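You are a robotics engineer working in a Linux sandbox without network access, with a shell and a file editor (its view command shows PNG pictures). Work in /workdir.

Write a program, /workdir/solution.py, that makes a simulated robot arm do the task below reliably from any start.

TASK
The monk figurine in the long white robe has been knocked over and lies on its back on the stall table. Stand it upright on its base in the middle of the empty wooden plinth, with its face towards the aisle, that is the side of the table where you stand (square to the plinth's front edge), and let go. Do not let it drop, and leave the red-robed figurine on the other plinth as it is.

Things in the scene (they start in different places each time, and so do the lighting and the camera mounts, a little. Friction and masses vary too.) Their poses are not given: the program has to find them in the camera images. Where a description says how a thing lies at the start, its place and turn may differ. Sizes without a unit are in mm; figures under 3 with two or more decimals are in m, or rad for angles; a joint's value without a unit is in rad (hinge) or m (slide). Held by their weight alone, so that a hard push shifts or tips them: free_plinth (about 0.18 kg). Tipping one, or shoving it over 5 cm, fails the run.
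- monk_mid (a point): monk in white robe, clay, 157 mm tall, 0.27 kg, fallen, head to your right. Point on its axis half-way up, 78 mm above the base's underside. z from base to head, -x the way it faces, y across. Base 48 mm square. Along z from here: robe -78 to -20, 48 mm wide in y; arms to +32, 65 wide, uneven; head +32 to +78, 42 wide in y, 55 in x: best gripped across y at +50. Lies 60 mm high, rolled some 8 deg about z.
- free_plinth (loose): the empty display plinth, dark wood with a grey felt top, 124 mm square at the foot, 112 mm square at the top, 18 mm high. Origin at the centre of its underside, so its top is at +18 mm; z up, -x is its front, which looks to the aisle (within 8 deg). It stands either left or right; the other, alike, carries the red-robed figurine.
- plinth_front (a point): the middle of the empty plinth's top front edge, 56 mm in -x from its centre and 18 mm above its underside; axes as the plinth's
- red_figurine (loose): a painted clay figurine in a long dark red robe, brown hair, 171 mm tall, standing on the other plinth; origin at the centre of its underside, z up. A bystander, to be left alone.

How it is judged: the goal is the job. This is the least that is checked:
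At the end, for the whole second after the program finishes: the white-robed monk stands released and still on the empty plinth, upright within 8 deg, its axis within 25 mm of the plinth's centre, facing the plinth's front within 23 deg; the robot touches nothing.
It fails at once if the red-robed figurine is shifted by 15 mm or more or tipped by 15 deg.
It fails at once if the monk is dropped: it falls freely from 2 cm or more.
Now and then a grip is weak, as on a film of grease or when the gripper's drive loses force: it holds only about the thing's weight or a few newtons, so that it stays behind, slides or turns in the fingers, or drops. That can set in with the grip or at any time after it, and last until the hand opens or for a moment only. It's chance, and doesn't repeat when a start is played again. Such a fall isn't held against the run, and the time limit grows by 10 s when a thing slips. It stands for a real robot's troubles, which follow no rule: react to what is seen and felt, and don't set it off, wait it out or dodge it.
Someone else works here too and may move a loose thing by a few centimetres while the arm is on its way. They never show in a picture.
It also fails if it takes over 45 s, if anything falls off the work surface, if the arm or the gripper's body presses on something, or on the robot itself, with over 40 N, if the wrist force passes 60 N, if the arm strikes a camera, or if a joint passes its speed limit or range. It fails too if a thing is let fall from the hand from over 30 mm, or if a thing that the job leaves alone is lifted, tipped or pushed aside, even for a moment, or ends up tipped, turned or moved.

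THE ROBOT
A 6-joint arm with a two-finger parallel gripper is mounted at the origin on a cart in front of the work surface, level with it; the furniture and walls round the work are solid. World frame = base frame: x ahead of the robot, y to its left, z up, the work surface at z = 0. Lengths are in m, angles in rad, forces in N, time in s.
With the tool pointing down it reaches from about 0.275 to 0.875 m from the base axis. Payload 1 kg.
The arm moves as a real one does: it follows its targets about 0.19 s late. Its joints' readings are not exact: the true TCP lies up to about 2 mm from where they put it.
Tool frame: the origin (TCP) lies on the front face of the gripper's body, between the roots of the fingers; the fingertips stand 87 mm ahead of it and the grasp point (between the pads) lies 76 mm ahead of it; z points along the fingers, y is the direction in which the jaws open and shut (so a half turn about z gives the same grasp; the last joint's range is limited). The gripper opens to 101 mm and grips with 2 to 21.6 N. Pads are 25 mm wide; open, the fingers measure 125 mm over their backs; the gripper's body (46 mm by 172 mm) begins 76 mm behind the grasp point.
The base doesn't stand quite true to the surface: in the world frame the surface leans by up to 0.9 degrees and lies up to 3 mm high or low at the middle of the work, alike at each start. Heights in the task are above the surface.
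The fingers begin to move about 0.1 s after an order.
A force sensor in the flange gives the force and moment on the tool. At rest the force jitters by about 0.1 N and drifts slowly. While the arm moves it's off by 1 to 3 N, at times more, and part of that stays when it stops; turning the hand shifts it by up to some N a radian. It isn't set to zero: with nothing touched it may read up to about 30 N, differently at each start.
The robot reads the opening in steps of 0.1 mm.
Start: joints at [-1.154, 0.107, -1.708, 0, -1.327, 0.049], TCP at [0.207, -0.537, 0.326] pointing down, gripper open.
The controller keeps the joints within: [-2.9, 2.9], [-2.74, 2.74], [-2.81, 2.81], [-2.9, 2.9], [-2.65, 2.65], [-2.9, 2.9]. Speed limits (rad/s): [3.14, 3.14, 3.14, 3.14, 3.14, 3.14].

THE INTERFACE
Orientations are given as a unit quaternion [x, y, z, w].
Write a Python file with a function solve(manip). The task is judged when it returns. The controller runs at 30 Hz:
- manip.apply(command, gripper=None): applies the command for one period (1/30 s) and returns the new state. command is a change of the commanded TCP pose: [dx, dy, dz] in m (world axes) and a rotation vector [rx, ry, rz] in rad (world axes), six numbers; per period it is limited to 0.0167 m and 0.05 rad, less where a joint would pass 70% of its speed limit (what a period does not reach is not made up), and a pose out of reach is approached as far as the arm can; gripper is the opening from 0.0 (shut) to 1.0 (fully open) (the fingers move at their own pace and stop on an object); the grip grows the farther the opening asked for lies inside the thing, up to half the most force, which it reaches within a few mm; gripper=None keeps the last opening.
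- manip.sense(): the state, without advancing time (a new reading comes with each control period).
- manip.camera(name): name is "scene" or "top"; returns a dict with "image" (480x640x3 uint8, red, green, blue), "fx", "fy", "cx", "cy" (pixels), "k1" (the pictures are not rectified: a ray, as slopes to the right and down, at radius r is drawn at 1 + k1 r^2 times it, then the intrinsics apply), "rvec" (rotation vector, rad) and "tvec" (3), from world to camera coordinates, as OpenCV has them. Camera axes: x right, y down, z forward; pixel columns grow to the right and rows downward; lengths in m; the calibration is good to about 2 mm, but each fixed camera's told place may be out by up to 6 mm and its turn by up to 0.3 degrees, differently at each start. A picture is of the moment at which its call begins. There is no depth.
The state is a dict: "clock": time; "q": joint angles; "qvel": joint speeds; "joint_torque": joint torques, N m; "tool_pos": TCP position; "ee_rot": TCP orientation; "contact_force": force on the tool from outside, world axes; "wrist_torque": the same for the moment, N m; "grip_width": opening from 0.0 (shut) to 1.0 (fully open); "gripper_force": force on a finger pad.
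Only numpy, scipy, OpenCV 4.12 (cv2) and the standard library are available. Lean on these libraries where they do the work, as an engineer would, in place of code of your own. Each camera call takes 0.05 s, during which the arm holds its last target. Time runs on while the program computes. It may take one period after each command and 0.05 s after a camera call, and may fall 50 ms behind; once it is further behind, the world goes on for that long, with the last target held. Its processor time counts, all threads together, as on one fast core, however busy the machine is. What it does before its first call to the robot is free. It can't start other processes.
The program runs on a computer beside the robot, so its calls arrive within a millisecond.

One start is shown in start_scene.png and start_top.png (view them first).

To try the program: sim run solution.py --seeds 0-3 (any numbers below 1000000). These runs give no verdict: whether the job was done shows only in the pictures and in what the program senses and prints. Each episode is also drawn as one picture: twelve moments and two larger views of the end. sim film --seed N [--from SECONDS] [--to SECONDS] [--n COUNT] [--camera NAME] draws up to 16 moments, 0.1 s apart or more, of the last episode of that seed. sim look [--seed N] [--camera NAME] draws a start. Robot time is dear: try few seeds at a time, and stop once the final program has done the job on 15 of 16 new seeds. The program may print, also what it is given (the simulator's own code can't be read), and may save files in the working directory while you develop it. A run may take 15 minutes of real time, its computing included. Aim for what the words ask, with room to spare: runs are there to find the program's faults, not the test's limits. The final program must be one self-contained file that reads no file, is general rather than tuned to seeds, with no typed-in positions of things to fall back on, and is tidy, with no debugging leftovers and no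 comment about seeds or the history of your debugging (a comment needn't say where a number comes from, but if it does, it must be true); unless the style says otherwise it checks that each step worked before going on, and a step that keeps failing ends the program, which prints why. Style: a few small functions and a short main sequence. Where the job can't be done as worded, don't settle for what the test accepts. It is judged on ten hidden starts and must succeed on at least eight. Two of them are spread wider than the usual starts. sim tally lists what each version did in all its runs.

View /workdir/start_scene.png

View /workdir/start_top.png

```bash
cd /workdir; ls -la; sim --help; sim run --help; sim look --help; sim film --help; nproc; python3 -V
```

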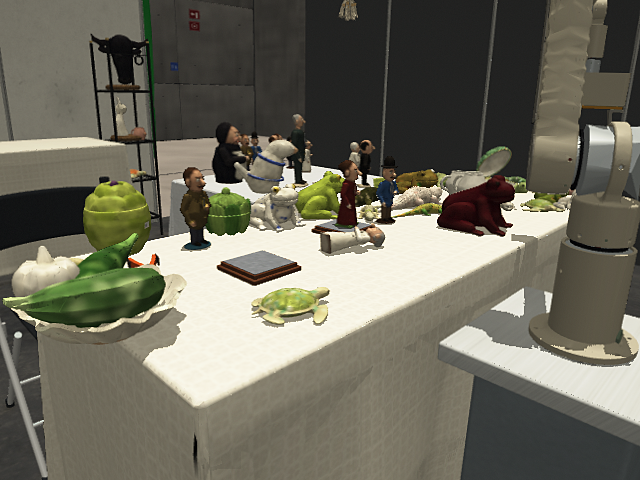

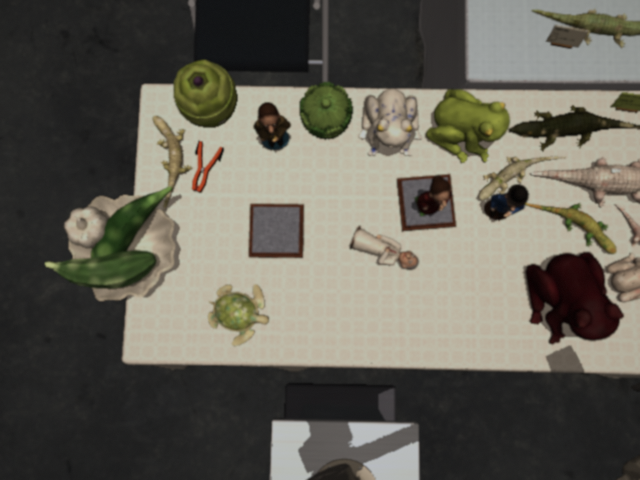

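```text
total 760
drwxr-xr-x  3 agent agent   4096 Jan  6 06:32 .
drwxr-xr-x 23 root  root    4096 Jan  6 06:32 ..
drwxr-xr-x  2 agent agent   4096 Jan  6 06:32 pics
-rw-r--r--  1 agent agent 426789 Jan  1  1970 start_scene.png
-rw-r--r--  1 agent agent 335782 Jan  1  1970 start_top.png
usage: sim [-h] {run,look,film,tally} ...

positional arguments:
  {run,look,film,tally}

options:
  -h, --help            show this help message and exit
usage: sim run [-h] [--seeds SEEDS] [--film] program

positional arguments:
  program

options:
  -h, --help     show this help message and exit
  --seeds SEEDS
  --film
usage: sim look [-h] [--seed SEED] [--camera CAMERA]

options:
  -h, --help       show this help message and exit
  --seed SEED
  --camera CAMERA
usage: sim film [-h] [--seed SEED] [--from START] [--to STOP] [--n N]
                [--camera CAMERA]

options:
  -h, --help       show this help message and exit
  --seed SEED
  --from START
  --to STOP
  --n N
  --camera CAMERA
4
Python 3.13.15
```

```bash
cd /workdir; mkdir -p data; cat > cap.py <<'E'
import numpy as np, pickle, os, time
def solve(m):
    s=m.sense(); print(s)
    d={n:m.camera(n) for n in ('top','scene')}
    d['top2']=m.camera('top')
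    d['s']=s
    for n in ('top','scene'): print(n,{k:v for k,v in d[n].items() if k!='image'})
    pickle.dump(d,open('/workdir/data/c%d.pkl'%int(time.time()*1000),'wb'))
E
time sim run cap.py --seeds 0-1; ls data pics; sim look --seed 2; ls pics
```

```text
seed 0: ran (1.45 s)
  peaks (forces smoothed over 0.04 s; joint_speed as a share of its limit): {'wrist_N': 0.5, 'joint_speed': 0.01}
  printed:
    {'clock': 0.0, 'q': array([-1.15414406,  0.11635834, -1.72192165,  0.00255097, -1.32664984,
            0.04896471]), 'qvel': array([ 9.82620113e-04,  1.38915401e-02, -1.98328303e-02,  4.36886130e-03,
           -4.19141555e-03, -9.53594614e-05]), 'joint_torque': array([  0.1505476 , -16.28759227,  13.60020673,  -0.64589382,
            -0.11173679,   0.02622185]), 'tool_pos': array([ 0.20535243, -0.53229838,  0.31249238]), 'ee_rot': array([ 0.8242175 , -0.56615178, -0.00928399, -0.00717494]), 'contact_force': array([ 3.21693904,  5.49815538, -9.16572594]), 'wrist_torque': array([ 0.17080591, -0.02455393,  0.04577016]), 'gripper_force': 0.0, 'grip_width': 1.0003573555687908}
    top {'fx': 605.7503975429299, 'fy': 605.7503975429299, 'cx': 328.86471668599563, 'cy': 236.86126740481956, 'k1': 0.053159731474249024, 'rvec': array([ 2.14298555, -2.13630086,  0.18004047]), 'tvec': array([0.04342004, 0.55925735, 1.27496808])}
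    scene {'fx': 483.4047029375492, 'fy': 483.4047029375492, 'cx': 318.7633352606163, 'cy': 237.49878818233725, 'k1': -0.033341656118756446, 'rvec': array([ 0.79123952, -2.05619636,  1.53087866]), 'tvec': array([0.3937542 , 0.13381364, 0.7050355 ])}
seed 1: ran (1.45 s)
  peaks (forces smoothed over 0.04 s; joint_speed as a share of its limit): {'wrist_N': 0.5, 'joint_speed': 0.01}
  printed:
    {'clock': 0.0, 'q': array([-1.15412573,  0.11637513, -1.72194721,  0.00253273, -1.32664466,
            0.04901318]), 'qvel': array([ 3.97631897e-05,  1.45561885e-02, -1.96317352e-02,  4.87957092e-03,
           -1.56773903e-03,  1.09430945e-03]), 'joint_torque': array([  0.16476784, -16.37358202,  13.63266226,  -0.63615538,
            -0.03927358,   0.06105756]), 'tool_pos': array([ 0.20535583, -0.53228967,  0.31247014]), 'ee_rot': array([ 0.82421009, -0.56616221, -0.00930468, -0.00717687]), 'contact_force': array([ 0.62957287, -5.72980604, -2.37667997]), 'wrist_torque': array([0.01242626, 0.00329388, 0.00427037]), 'gripper_force': 0.0, 'grip_width': 1.0003573555687908}
    top {'fx': 605.7503975429299, 'fy': 605.7503975429299, 'cx': 328.86471668599563, 'cy': 236.86126740481956, 'k1': 0.053159731474249024, 'rvec': array([ 2.1343356 , -2.17431517,  0.15839757]), 'tvec': array([0.03778702, 0.52617725, 1.28404554])}
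    scene {'fx': 483.4047029375492, 'fy': 483.4047029375492, 'cx': 318.7633352606163, 'cy': 237.49878818233725, 'k1': -0.033341656118756446, 'rvec': array([ 0.84436558, -2.0381687 ,  1.52224555]), 'tvec': array([0.4335347 , 0.14393487, 0.69687103])}
2 run
data:
c1799217204396.pkl
c1799217204434.pkl

pics:
picture: /workdir/pics/look_1.png
look_1.png

real	0m6.268s
user	0m0.029s
sys	0m0.000s
```

```bash
cd /workdir; rm data/*; cat > cap.py <<'E'
import numpy as np, pickle, os, time
def solve(m):
    s=m.sense()
    d={n:m.camera(n) for n in ('top','scene')}
    d['top2']=m.camera('top')
    d['s']=s
    pickle.dump(d,open('/workdir/data/c%02d.pkl'%len(os.listdir('/workdir/data')),'wb'))
E
for i in $(seq 0 11); do sim run cap.py --seeds $i >/dev/null; done; ls data
cat > v.py <<'E'
import pickle,glob,cv2,numpy as np
fs=sorted(glob.glob('data/c*.pkl'))
D=[pickle.load(open(f,'rb')) for f in fs]
for n,(x0,x1,y0,y1) in dict(top=(190,530,110,350),scene=(150,490,120,360)).items():
    t=[cv2.resize(d[n]['image'][y0:y1,x0:x1,::-1],None,fx=1.6,fy=1.6,interpolation=cv2.INTER_CUBIC) for d in D]
    cv2.imwrite(f'm_{n}.png',np.vstack([np.hstack(t[i:i+3]) for i in range(0,12,3)]))
for d in D:
    for n in ('top','scene'):
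        R=cv2.Rodrigues(d[n]['rvec'])[0]; print(n,(-R.T@d[n]['tvec']).round(3),R[2].round(3),end=' ')
    print()
E
python3 v.py
```

View /workdir/m_top.png

View /workdir/m_scene.png

```text
c00.pkl
c01.pkl
c02.pkl
c03.pkl
c04.pkl
c05.pkl
c06.pkl
c07.pkl
c08.pkl
c09.pkl
c10.pkl
c11.pkl
top [0.346 0.053 1.348] [ 0.161 -0.006 -0.987] scene [-0.153  0.732  0.333] [ 0.659 -0.699 -0.279] 
top [0.346 0.042 1.344] [ 0.137 -0.011 -0.991] scene [-0.137  0.75   0.336] [ 0.678 -0.678 -0.284] 
top [0.332 0.034 1.373] [ 0.157 -0.001 -0.988] scene [-0.157  0.732  0.342] [ 0.667 -0.687 -0.289] 
top [0.348 0.034 1.368] [ 0.144 -0.001 -0.99 ] scene [-0.148  0.743  0.346] [ 0.675 -0.684 -0.278] 
top [0.348 0.04  1.34 ] [ 0.163 -0.013 -0.987] scene [-0.141  0.754  0.357] [ 0.661 -0.688 -0.3  ] 
top [0.323 0.04  1.37 ] [ 0.169 -0.008 -0.986] scene [-0.146  0.76   0.334] [ 0.685 -0.683 -0.253] 
top [0.33  0.022 1.371] [ 0.153  0.001 -0.988] scene [-0.135  0.76   0.358] [ 0.666 -0.692 -0.28 ] 
top [0.347 0.051 1.34 ] [ 0.145 -0.031 -0.989] scene [-0.167  0.739  0.33 ] [ 0.683 -0.686 -0.249] 
top [0.321 0.047 1.362] [ 0.172 -0.018 -0.985] scene [-0.167  0.751  0.353] [ 0.686 -0.676 -0.267] 
top [0.32  0.036 1.368] [ 0.172  0.009 -0.985] scene [-0.156  0.764  0.334] [ 0.65  -0.717 -0.252] 
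top [0.335 0.037 1.374] [ 0.154 -0.018 -0.988] scene [-0.166  0.753  0.332] [ 0.679 -0.682 -0.272] 
top [0.323 0.039 1.342] [ 0.178 -0.003 -0.984] scene [-0.165  0.756  0.354] [ 0.675 -0.678 -0.29 ]
```

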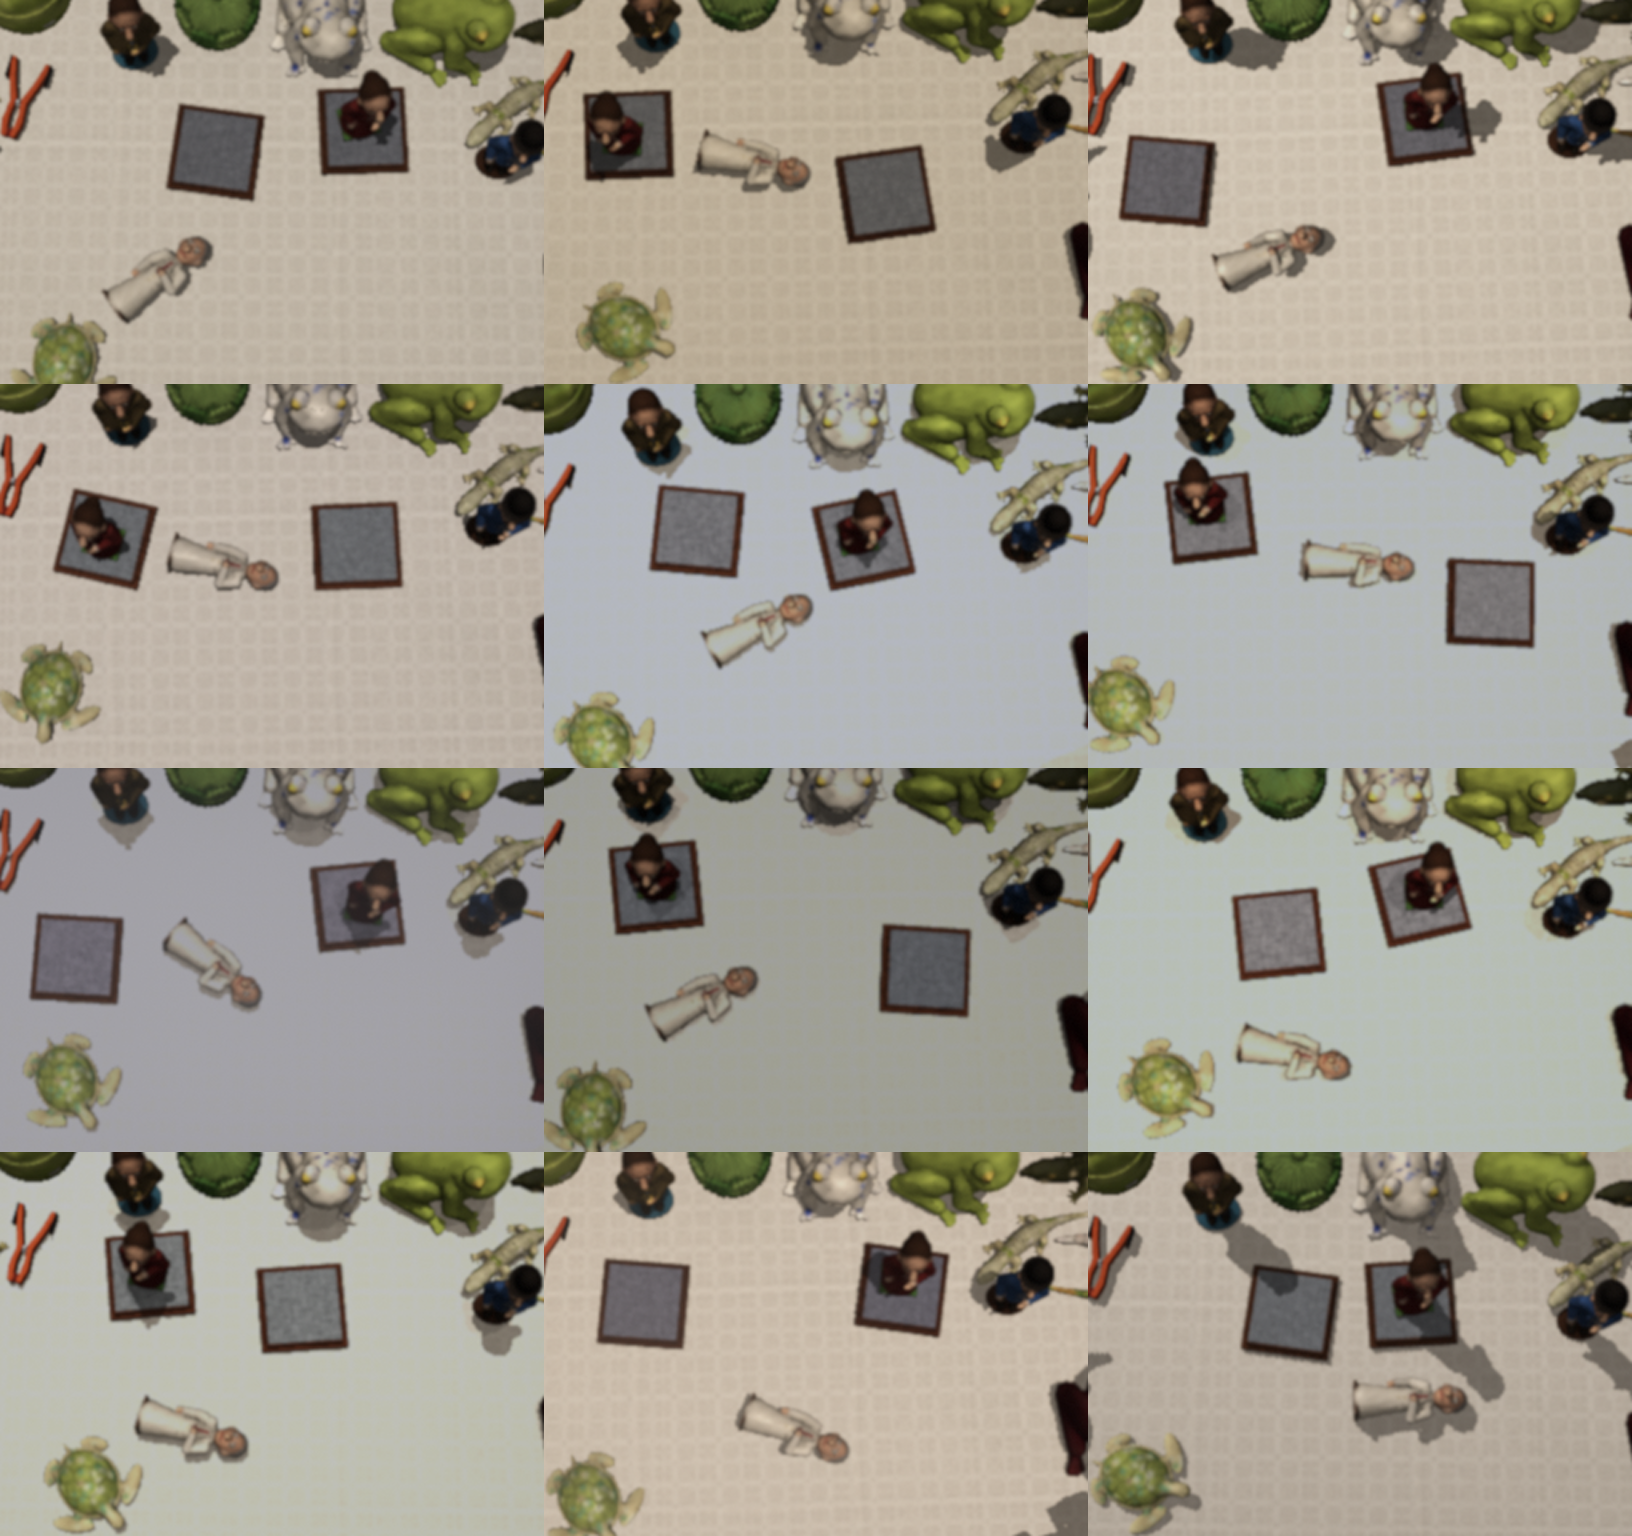

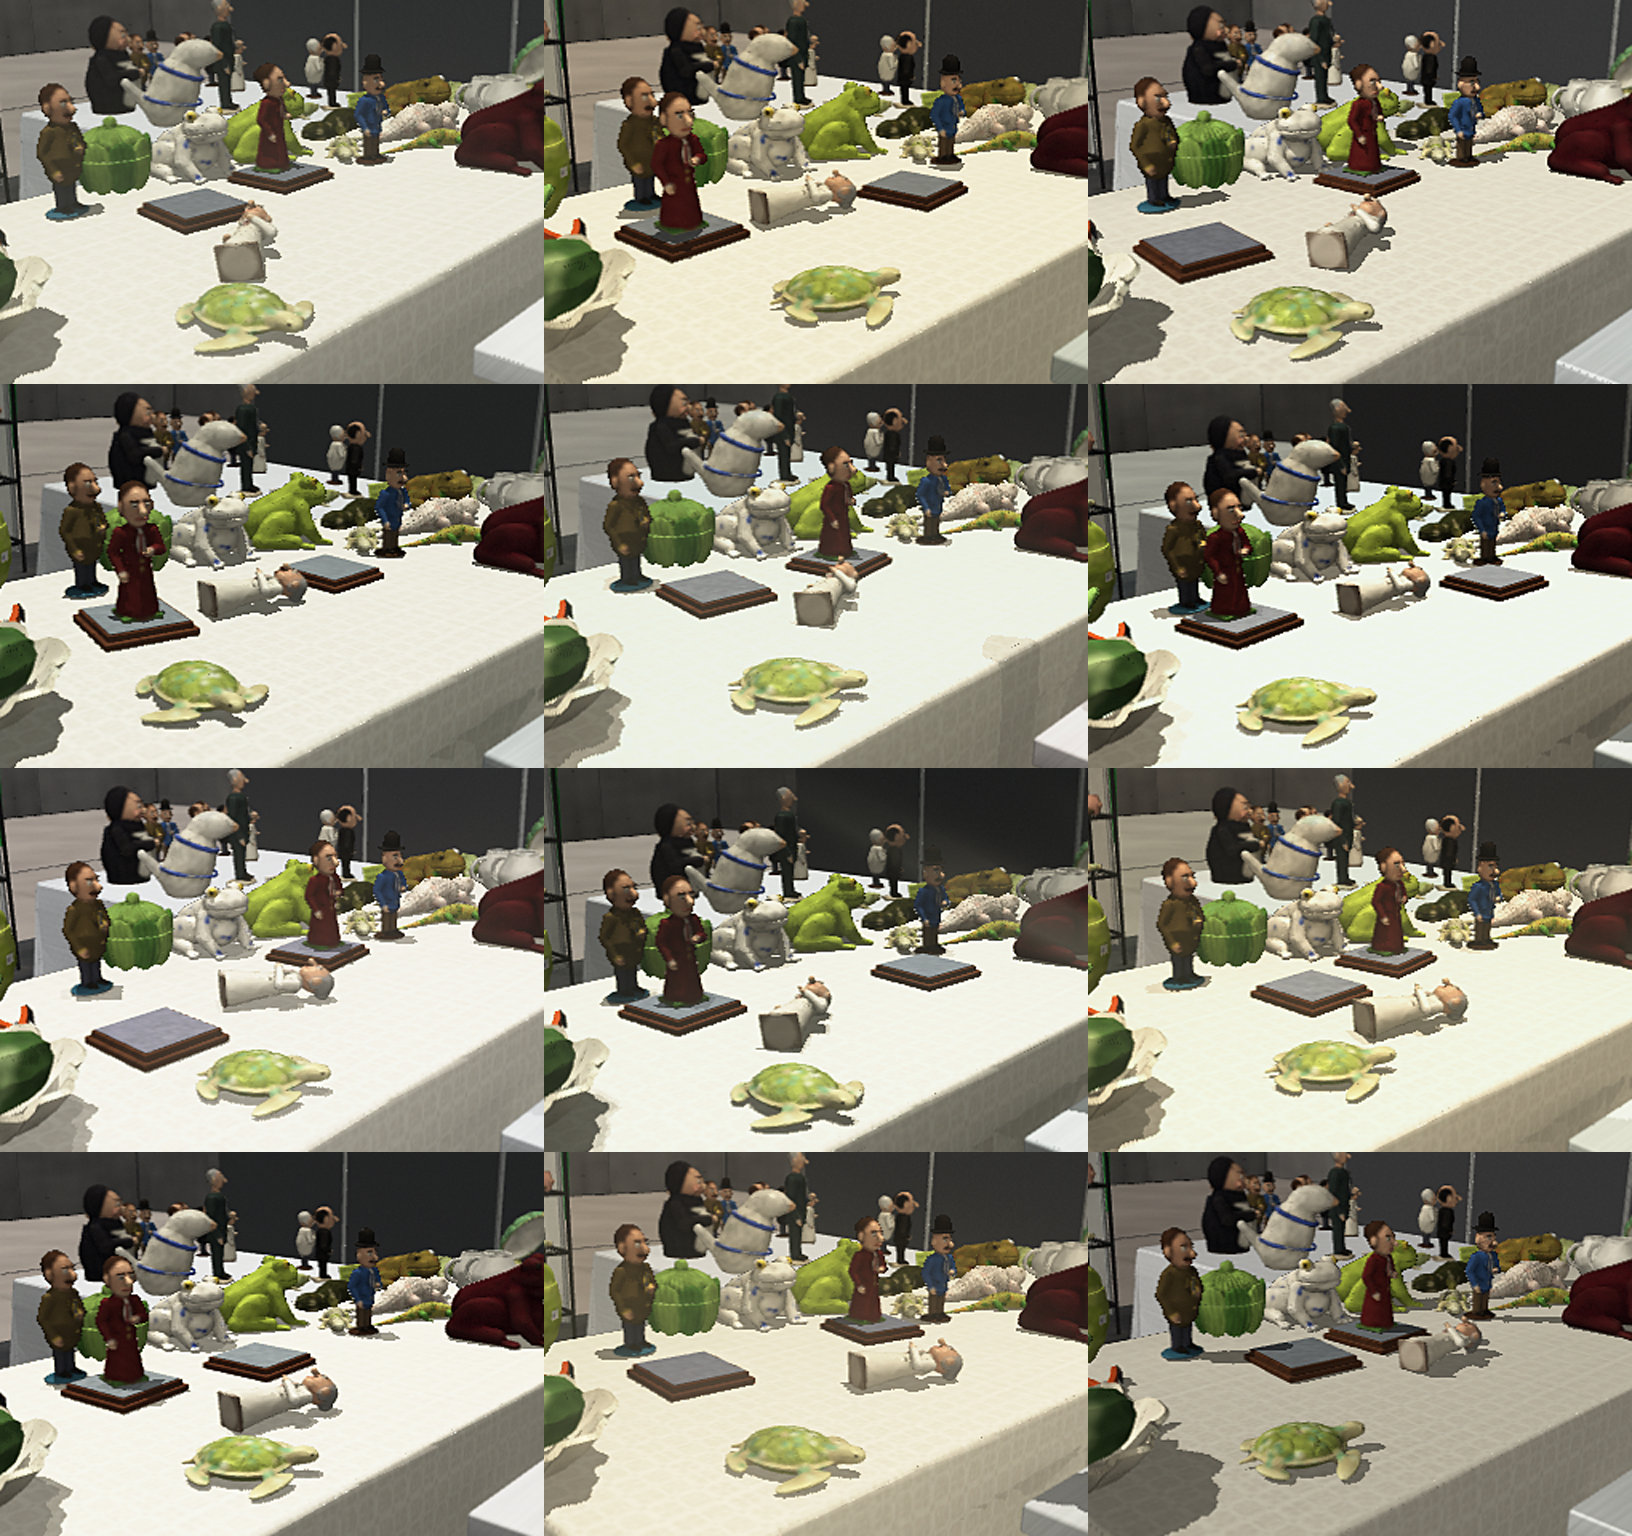

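```bash
cd /workdir; cat > lib.py <<'E'
import pickle,glob,cv2,numpy as np
def load(p='data/c*.pkl'): return [pickle.load(open(f,'rb')) for f in sorted(glob.glob(p))]
def proj(c,P):
    K=np.array([[c['fx'],0,c['cx']],[0,c['fy'],c['cy']],[0,0,1]])
    P=np.asarray(P,float); R=cv2.Rodrigues(c['rvec'])[0]; Q=P@R.T+c['tvec']; u=Q[...,:2]/Q[...,2:]
    u=u*(1+c['k1']*(u**2).sum(-1,keepdims=True)); return u*[c['fx'],c['fy']]+[c['cx'],c['cy']]
def back(c,uv,z):
    K=np.array([[c['fx'],0,c['cx']],[0,c['fy'],c['cy']],[0,0,1]])
    u=cv2.undistortPoints(np.array(uv,float).reshape(-1,1,2),K,np.array([c['k1'],0,0,0]))[0,0]
    R=cv2.Rodrigues(c['rvec'])[0]; o=-R.T@c['tvec']; d=R.T@[*u,1]; return o+d*(z-o[2])/d[2]
E
cat > v2.py <<'E'
from lib import *
D=load()
H=[(195,252),(793,172),(1308,240),(263,576),(797,607),(1400,567),(246,992),(742,981),(1334,1065),(232,1443),(833,1447),(1450,1398)]
B=[(115,305),(700,148),(1218,274),(172,551),(710,651),(1303,560),(174,934),(653,1024),(1240,1042),(141,1414),(745,1411),(1356,1400)]
T=[];S=[];G=[]
for i,d in enumerate(D):
    f=lambda p:back(d['top'],((p[0]-544*(i%3))/1.6+190,(p[1]-384*(i//3))/1.6+110),0.035)
    h,b=f(H[i]),f(B[i]); a=(h-b)/np.linalg.norm(h-b); n=np.cross([0,0,1],a); print(h.round(3),np.linalg.norm(h-b),np.degrees(np.arctan2(a[1],a[0])))
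    G.append((h,a))
    u,v=np.meshgrid(np.arange(-.16,.05,.0004),np.arange(.06,-.06,-.0004))
    uv=proj(d['top'],h+u[...,None]*a+v[...,None]*n).astype('f4')
    T.append(cv2.remap(d['top']['image'][...,::-1],uv,None,cv2.INTER_CUBIC))
    c=proj(d['scene'],(h+b)/2).astype(int)
    S.append(cv2.resize(d['scene']['image'][c[1]-30:c[1]+30,c[0]-50:c[0]+50,::-1],None,fx=5,fy=5,interpolation=cv2.INTER_CUBIC))
pickle.dump(G,open('gt.pkl','wb'))
for n,t in (('a',T),('b',S)): cv2.imwrite(n+'.png',np.vstack([np.hstack(t[i:i+3]) for i in range(0,12,3)]))
E
python3 v2.py
```

View /workdir/a.png

View /workdir/b.png

```text
[0.493 0.082 0.035] 0.12916018343512708 -56.099742604167304
[ 0.569 -0.01   0.035] 0.13183573206738766 -105.68945381676478
[0.493 0.038 0.035] 0.1329119235834236 -70.88410405335516
[ 0.556 -0.025  0.035] 0.13172449527128097 -106.27939997867884
[ 0.535 -0.018  0.035] 0.13219516080849036 -64.82786901296537
[ 0.577 -0.097  0.035] 0.1364519459957871 -95.28501358702643
[ 0.509 -0.011  0.035] 0.12992532405164556 -127.80910347197613
[0.525 0.043 0.035] 0.1331590928899153 -64.66607050432972
[ 0.422 -0.007  0.035] 0.13253173566908558 -105.31650817538716
[0.43  0.034 0.035] 0.13188510658798816 -107.13751545579251
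[ 0.414 -0.076  0.035] 0.13119788081257197 -113.8695937499465
[ 0.503 -0.156  0.035] 0.1277402927207442 -88.13913146810064
```

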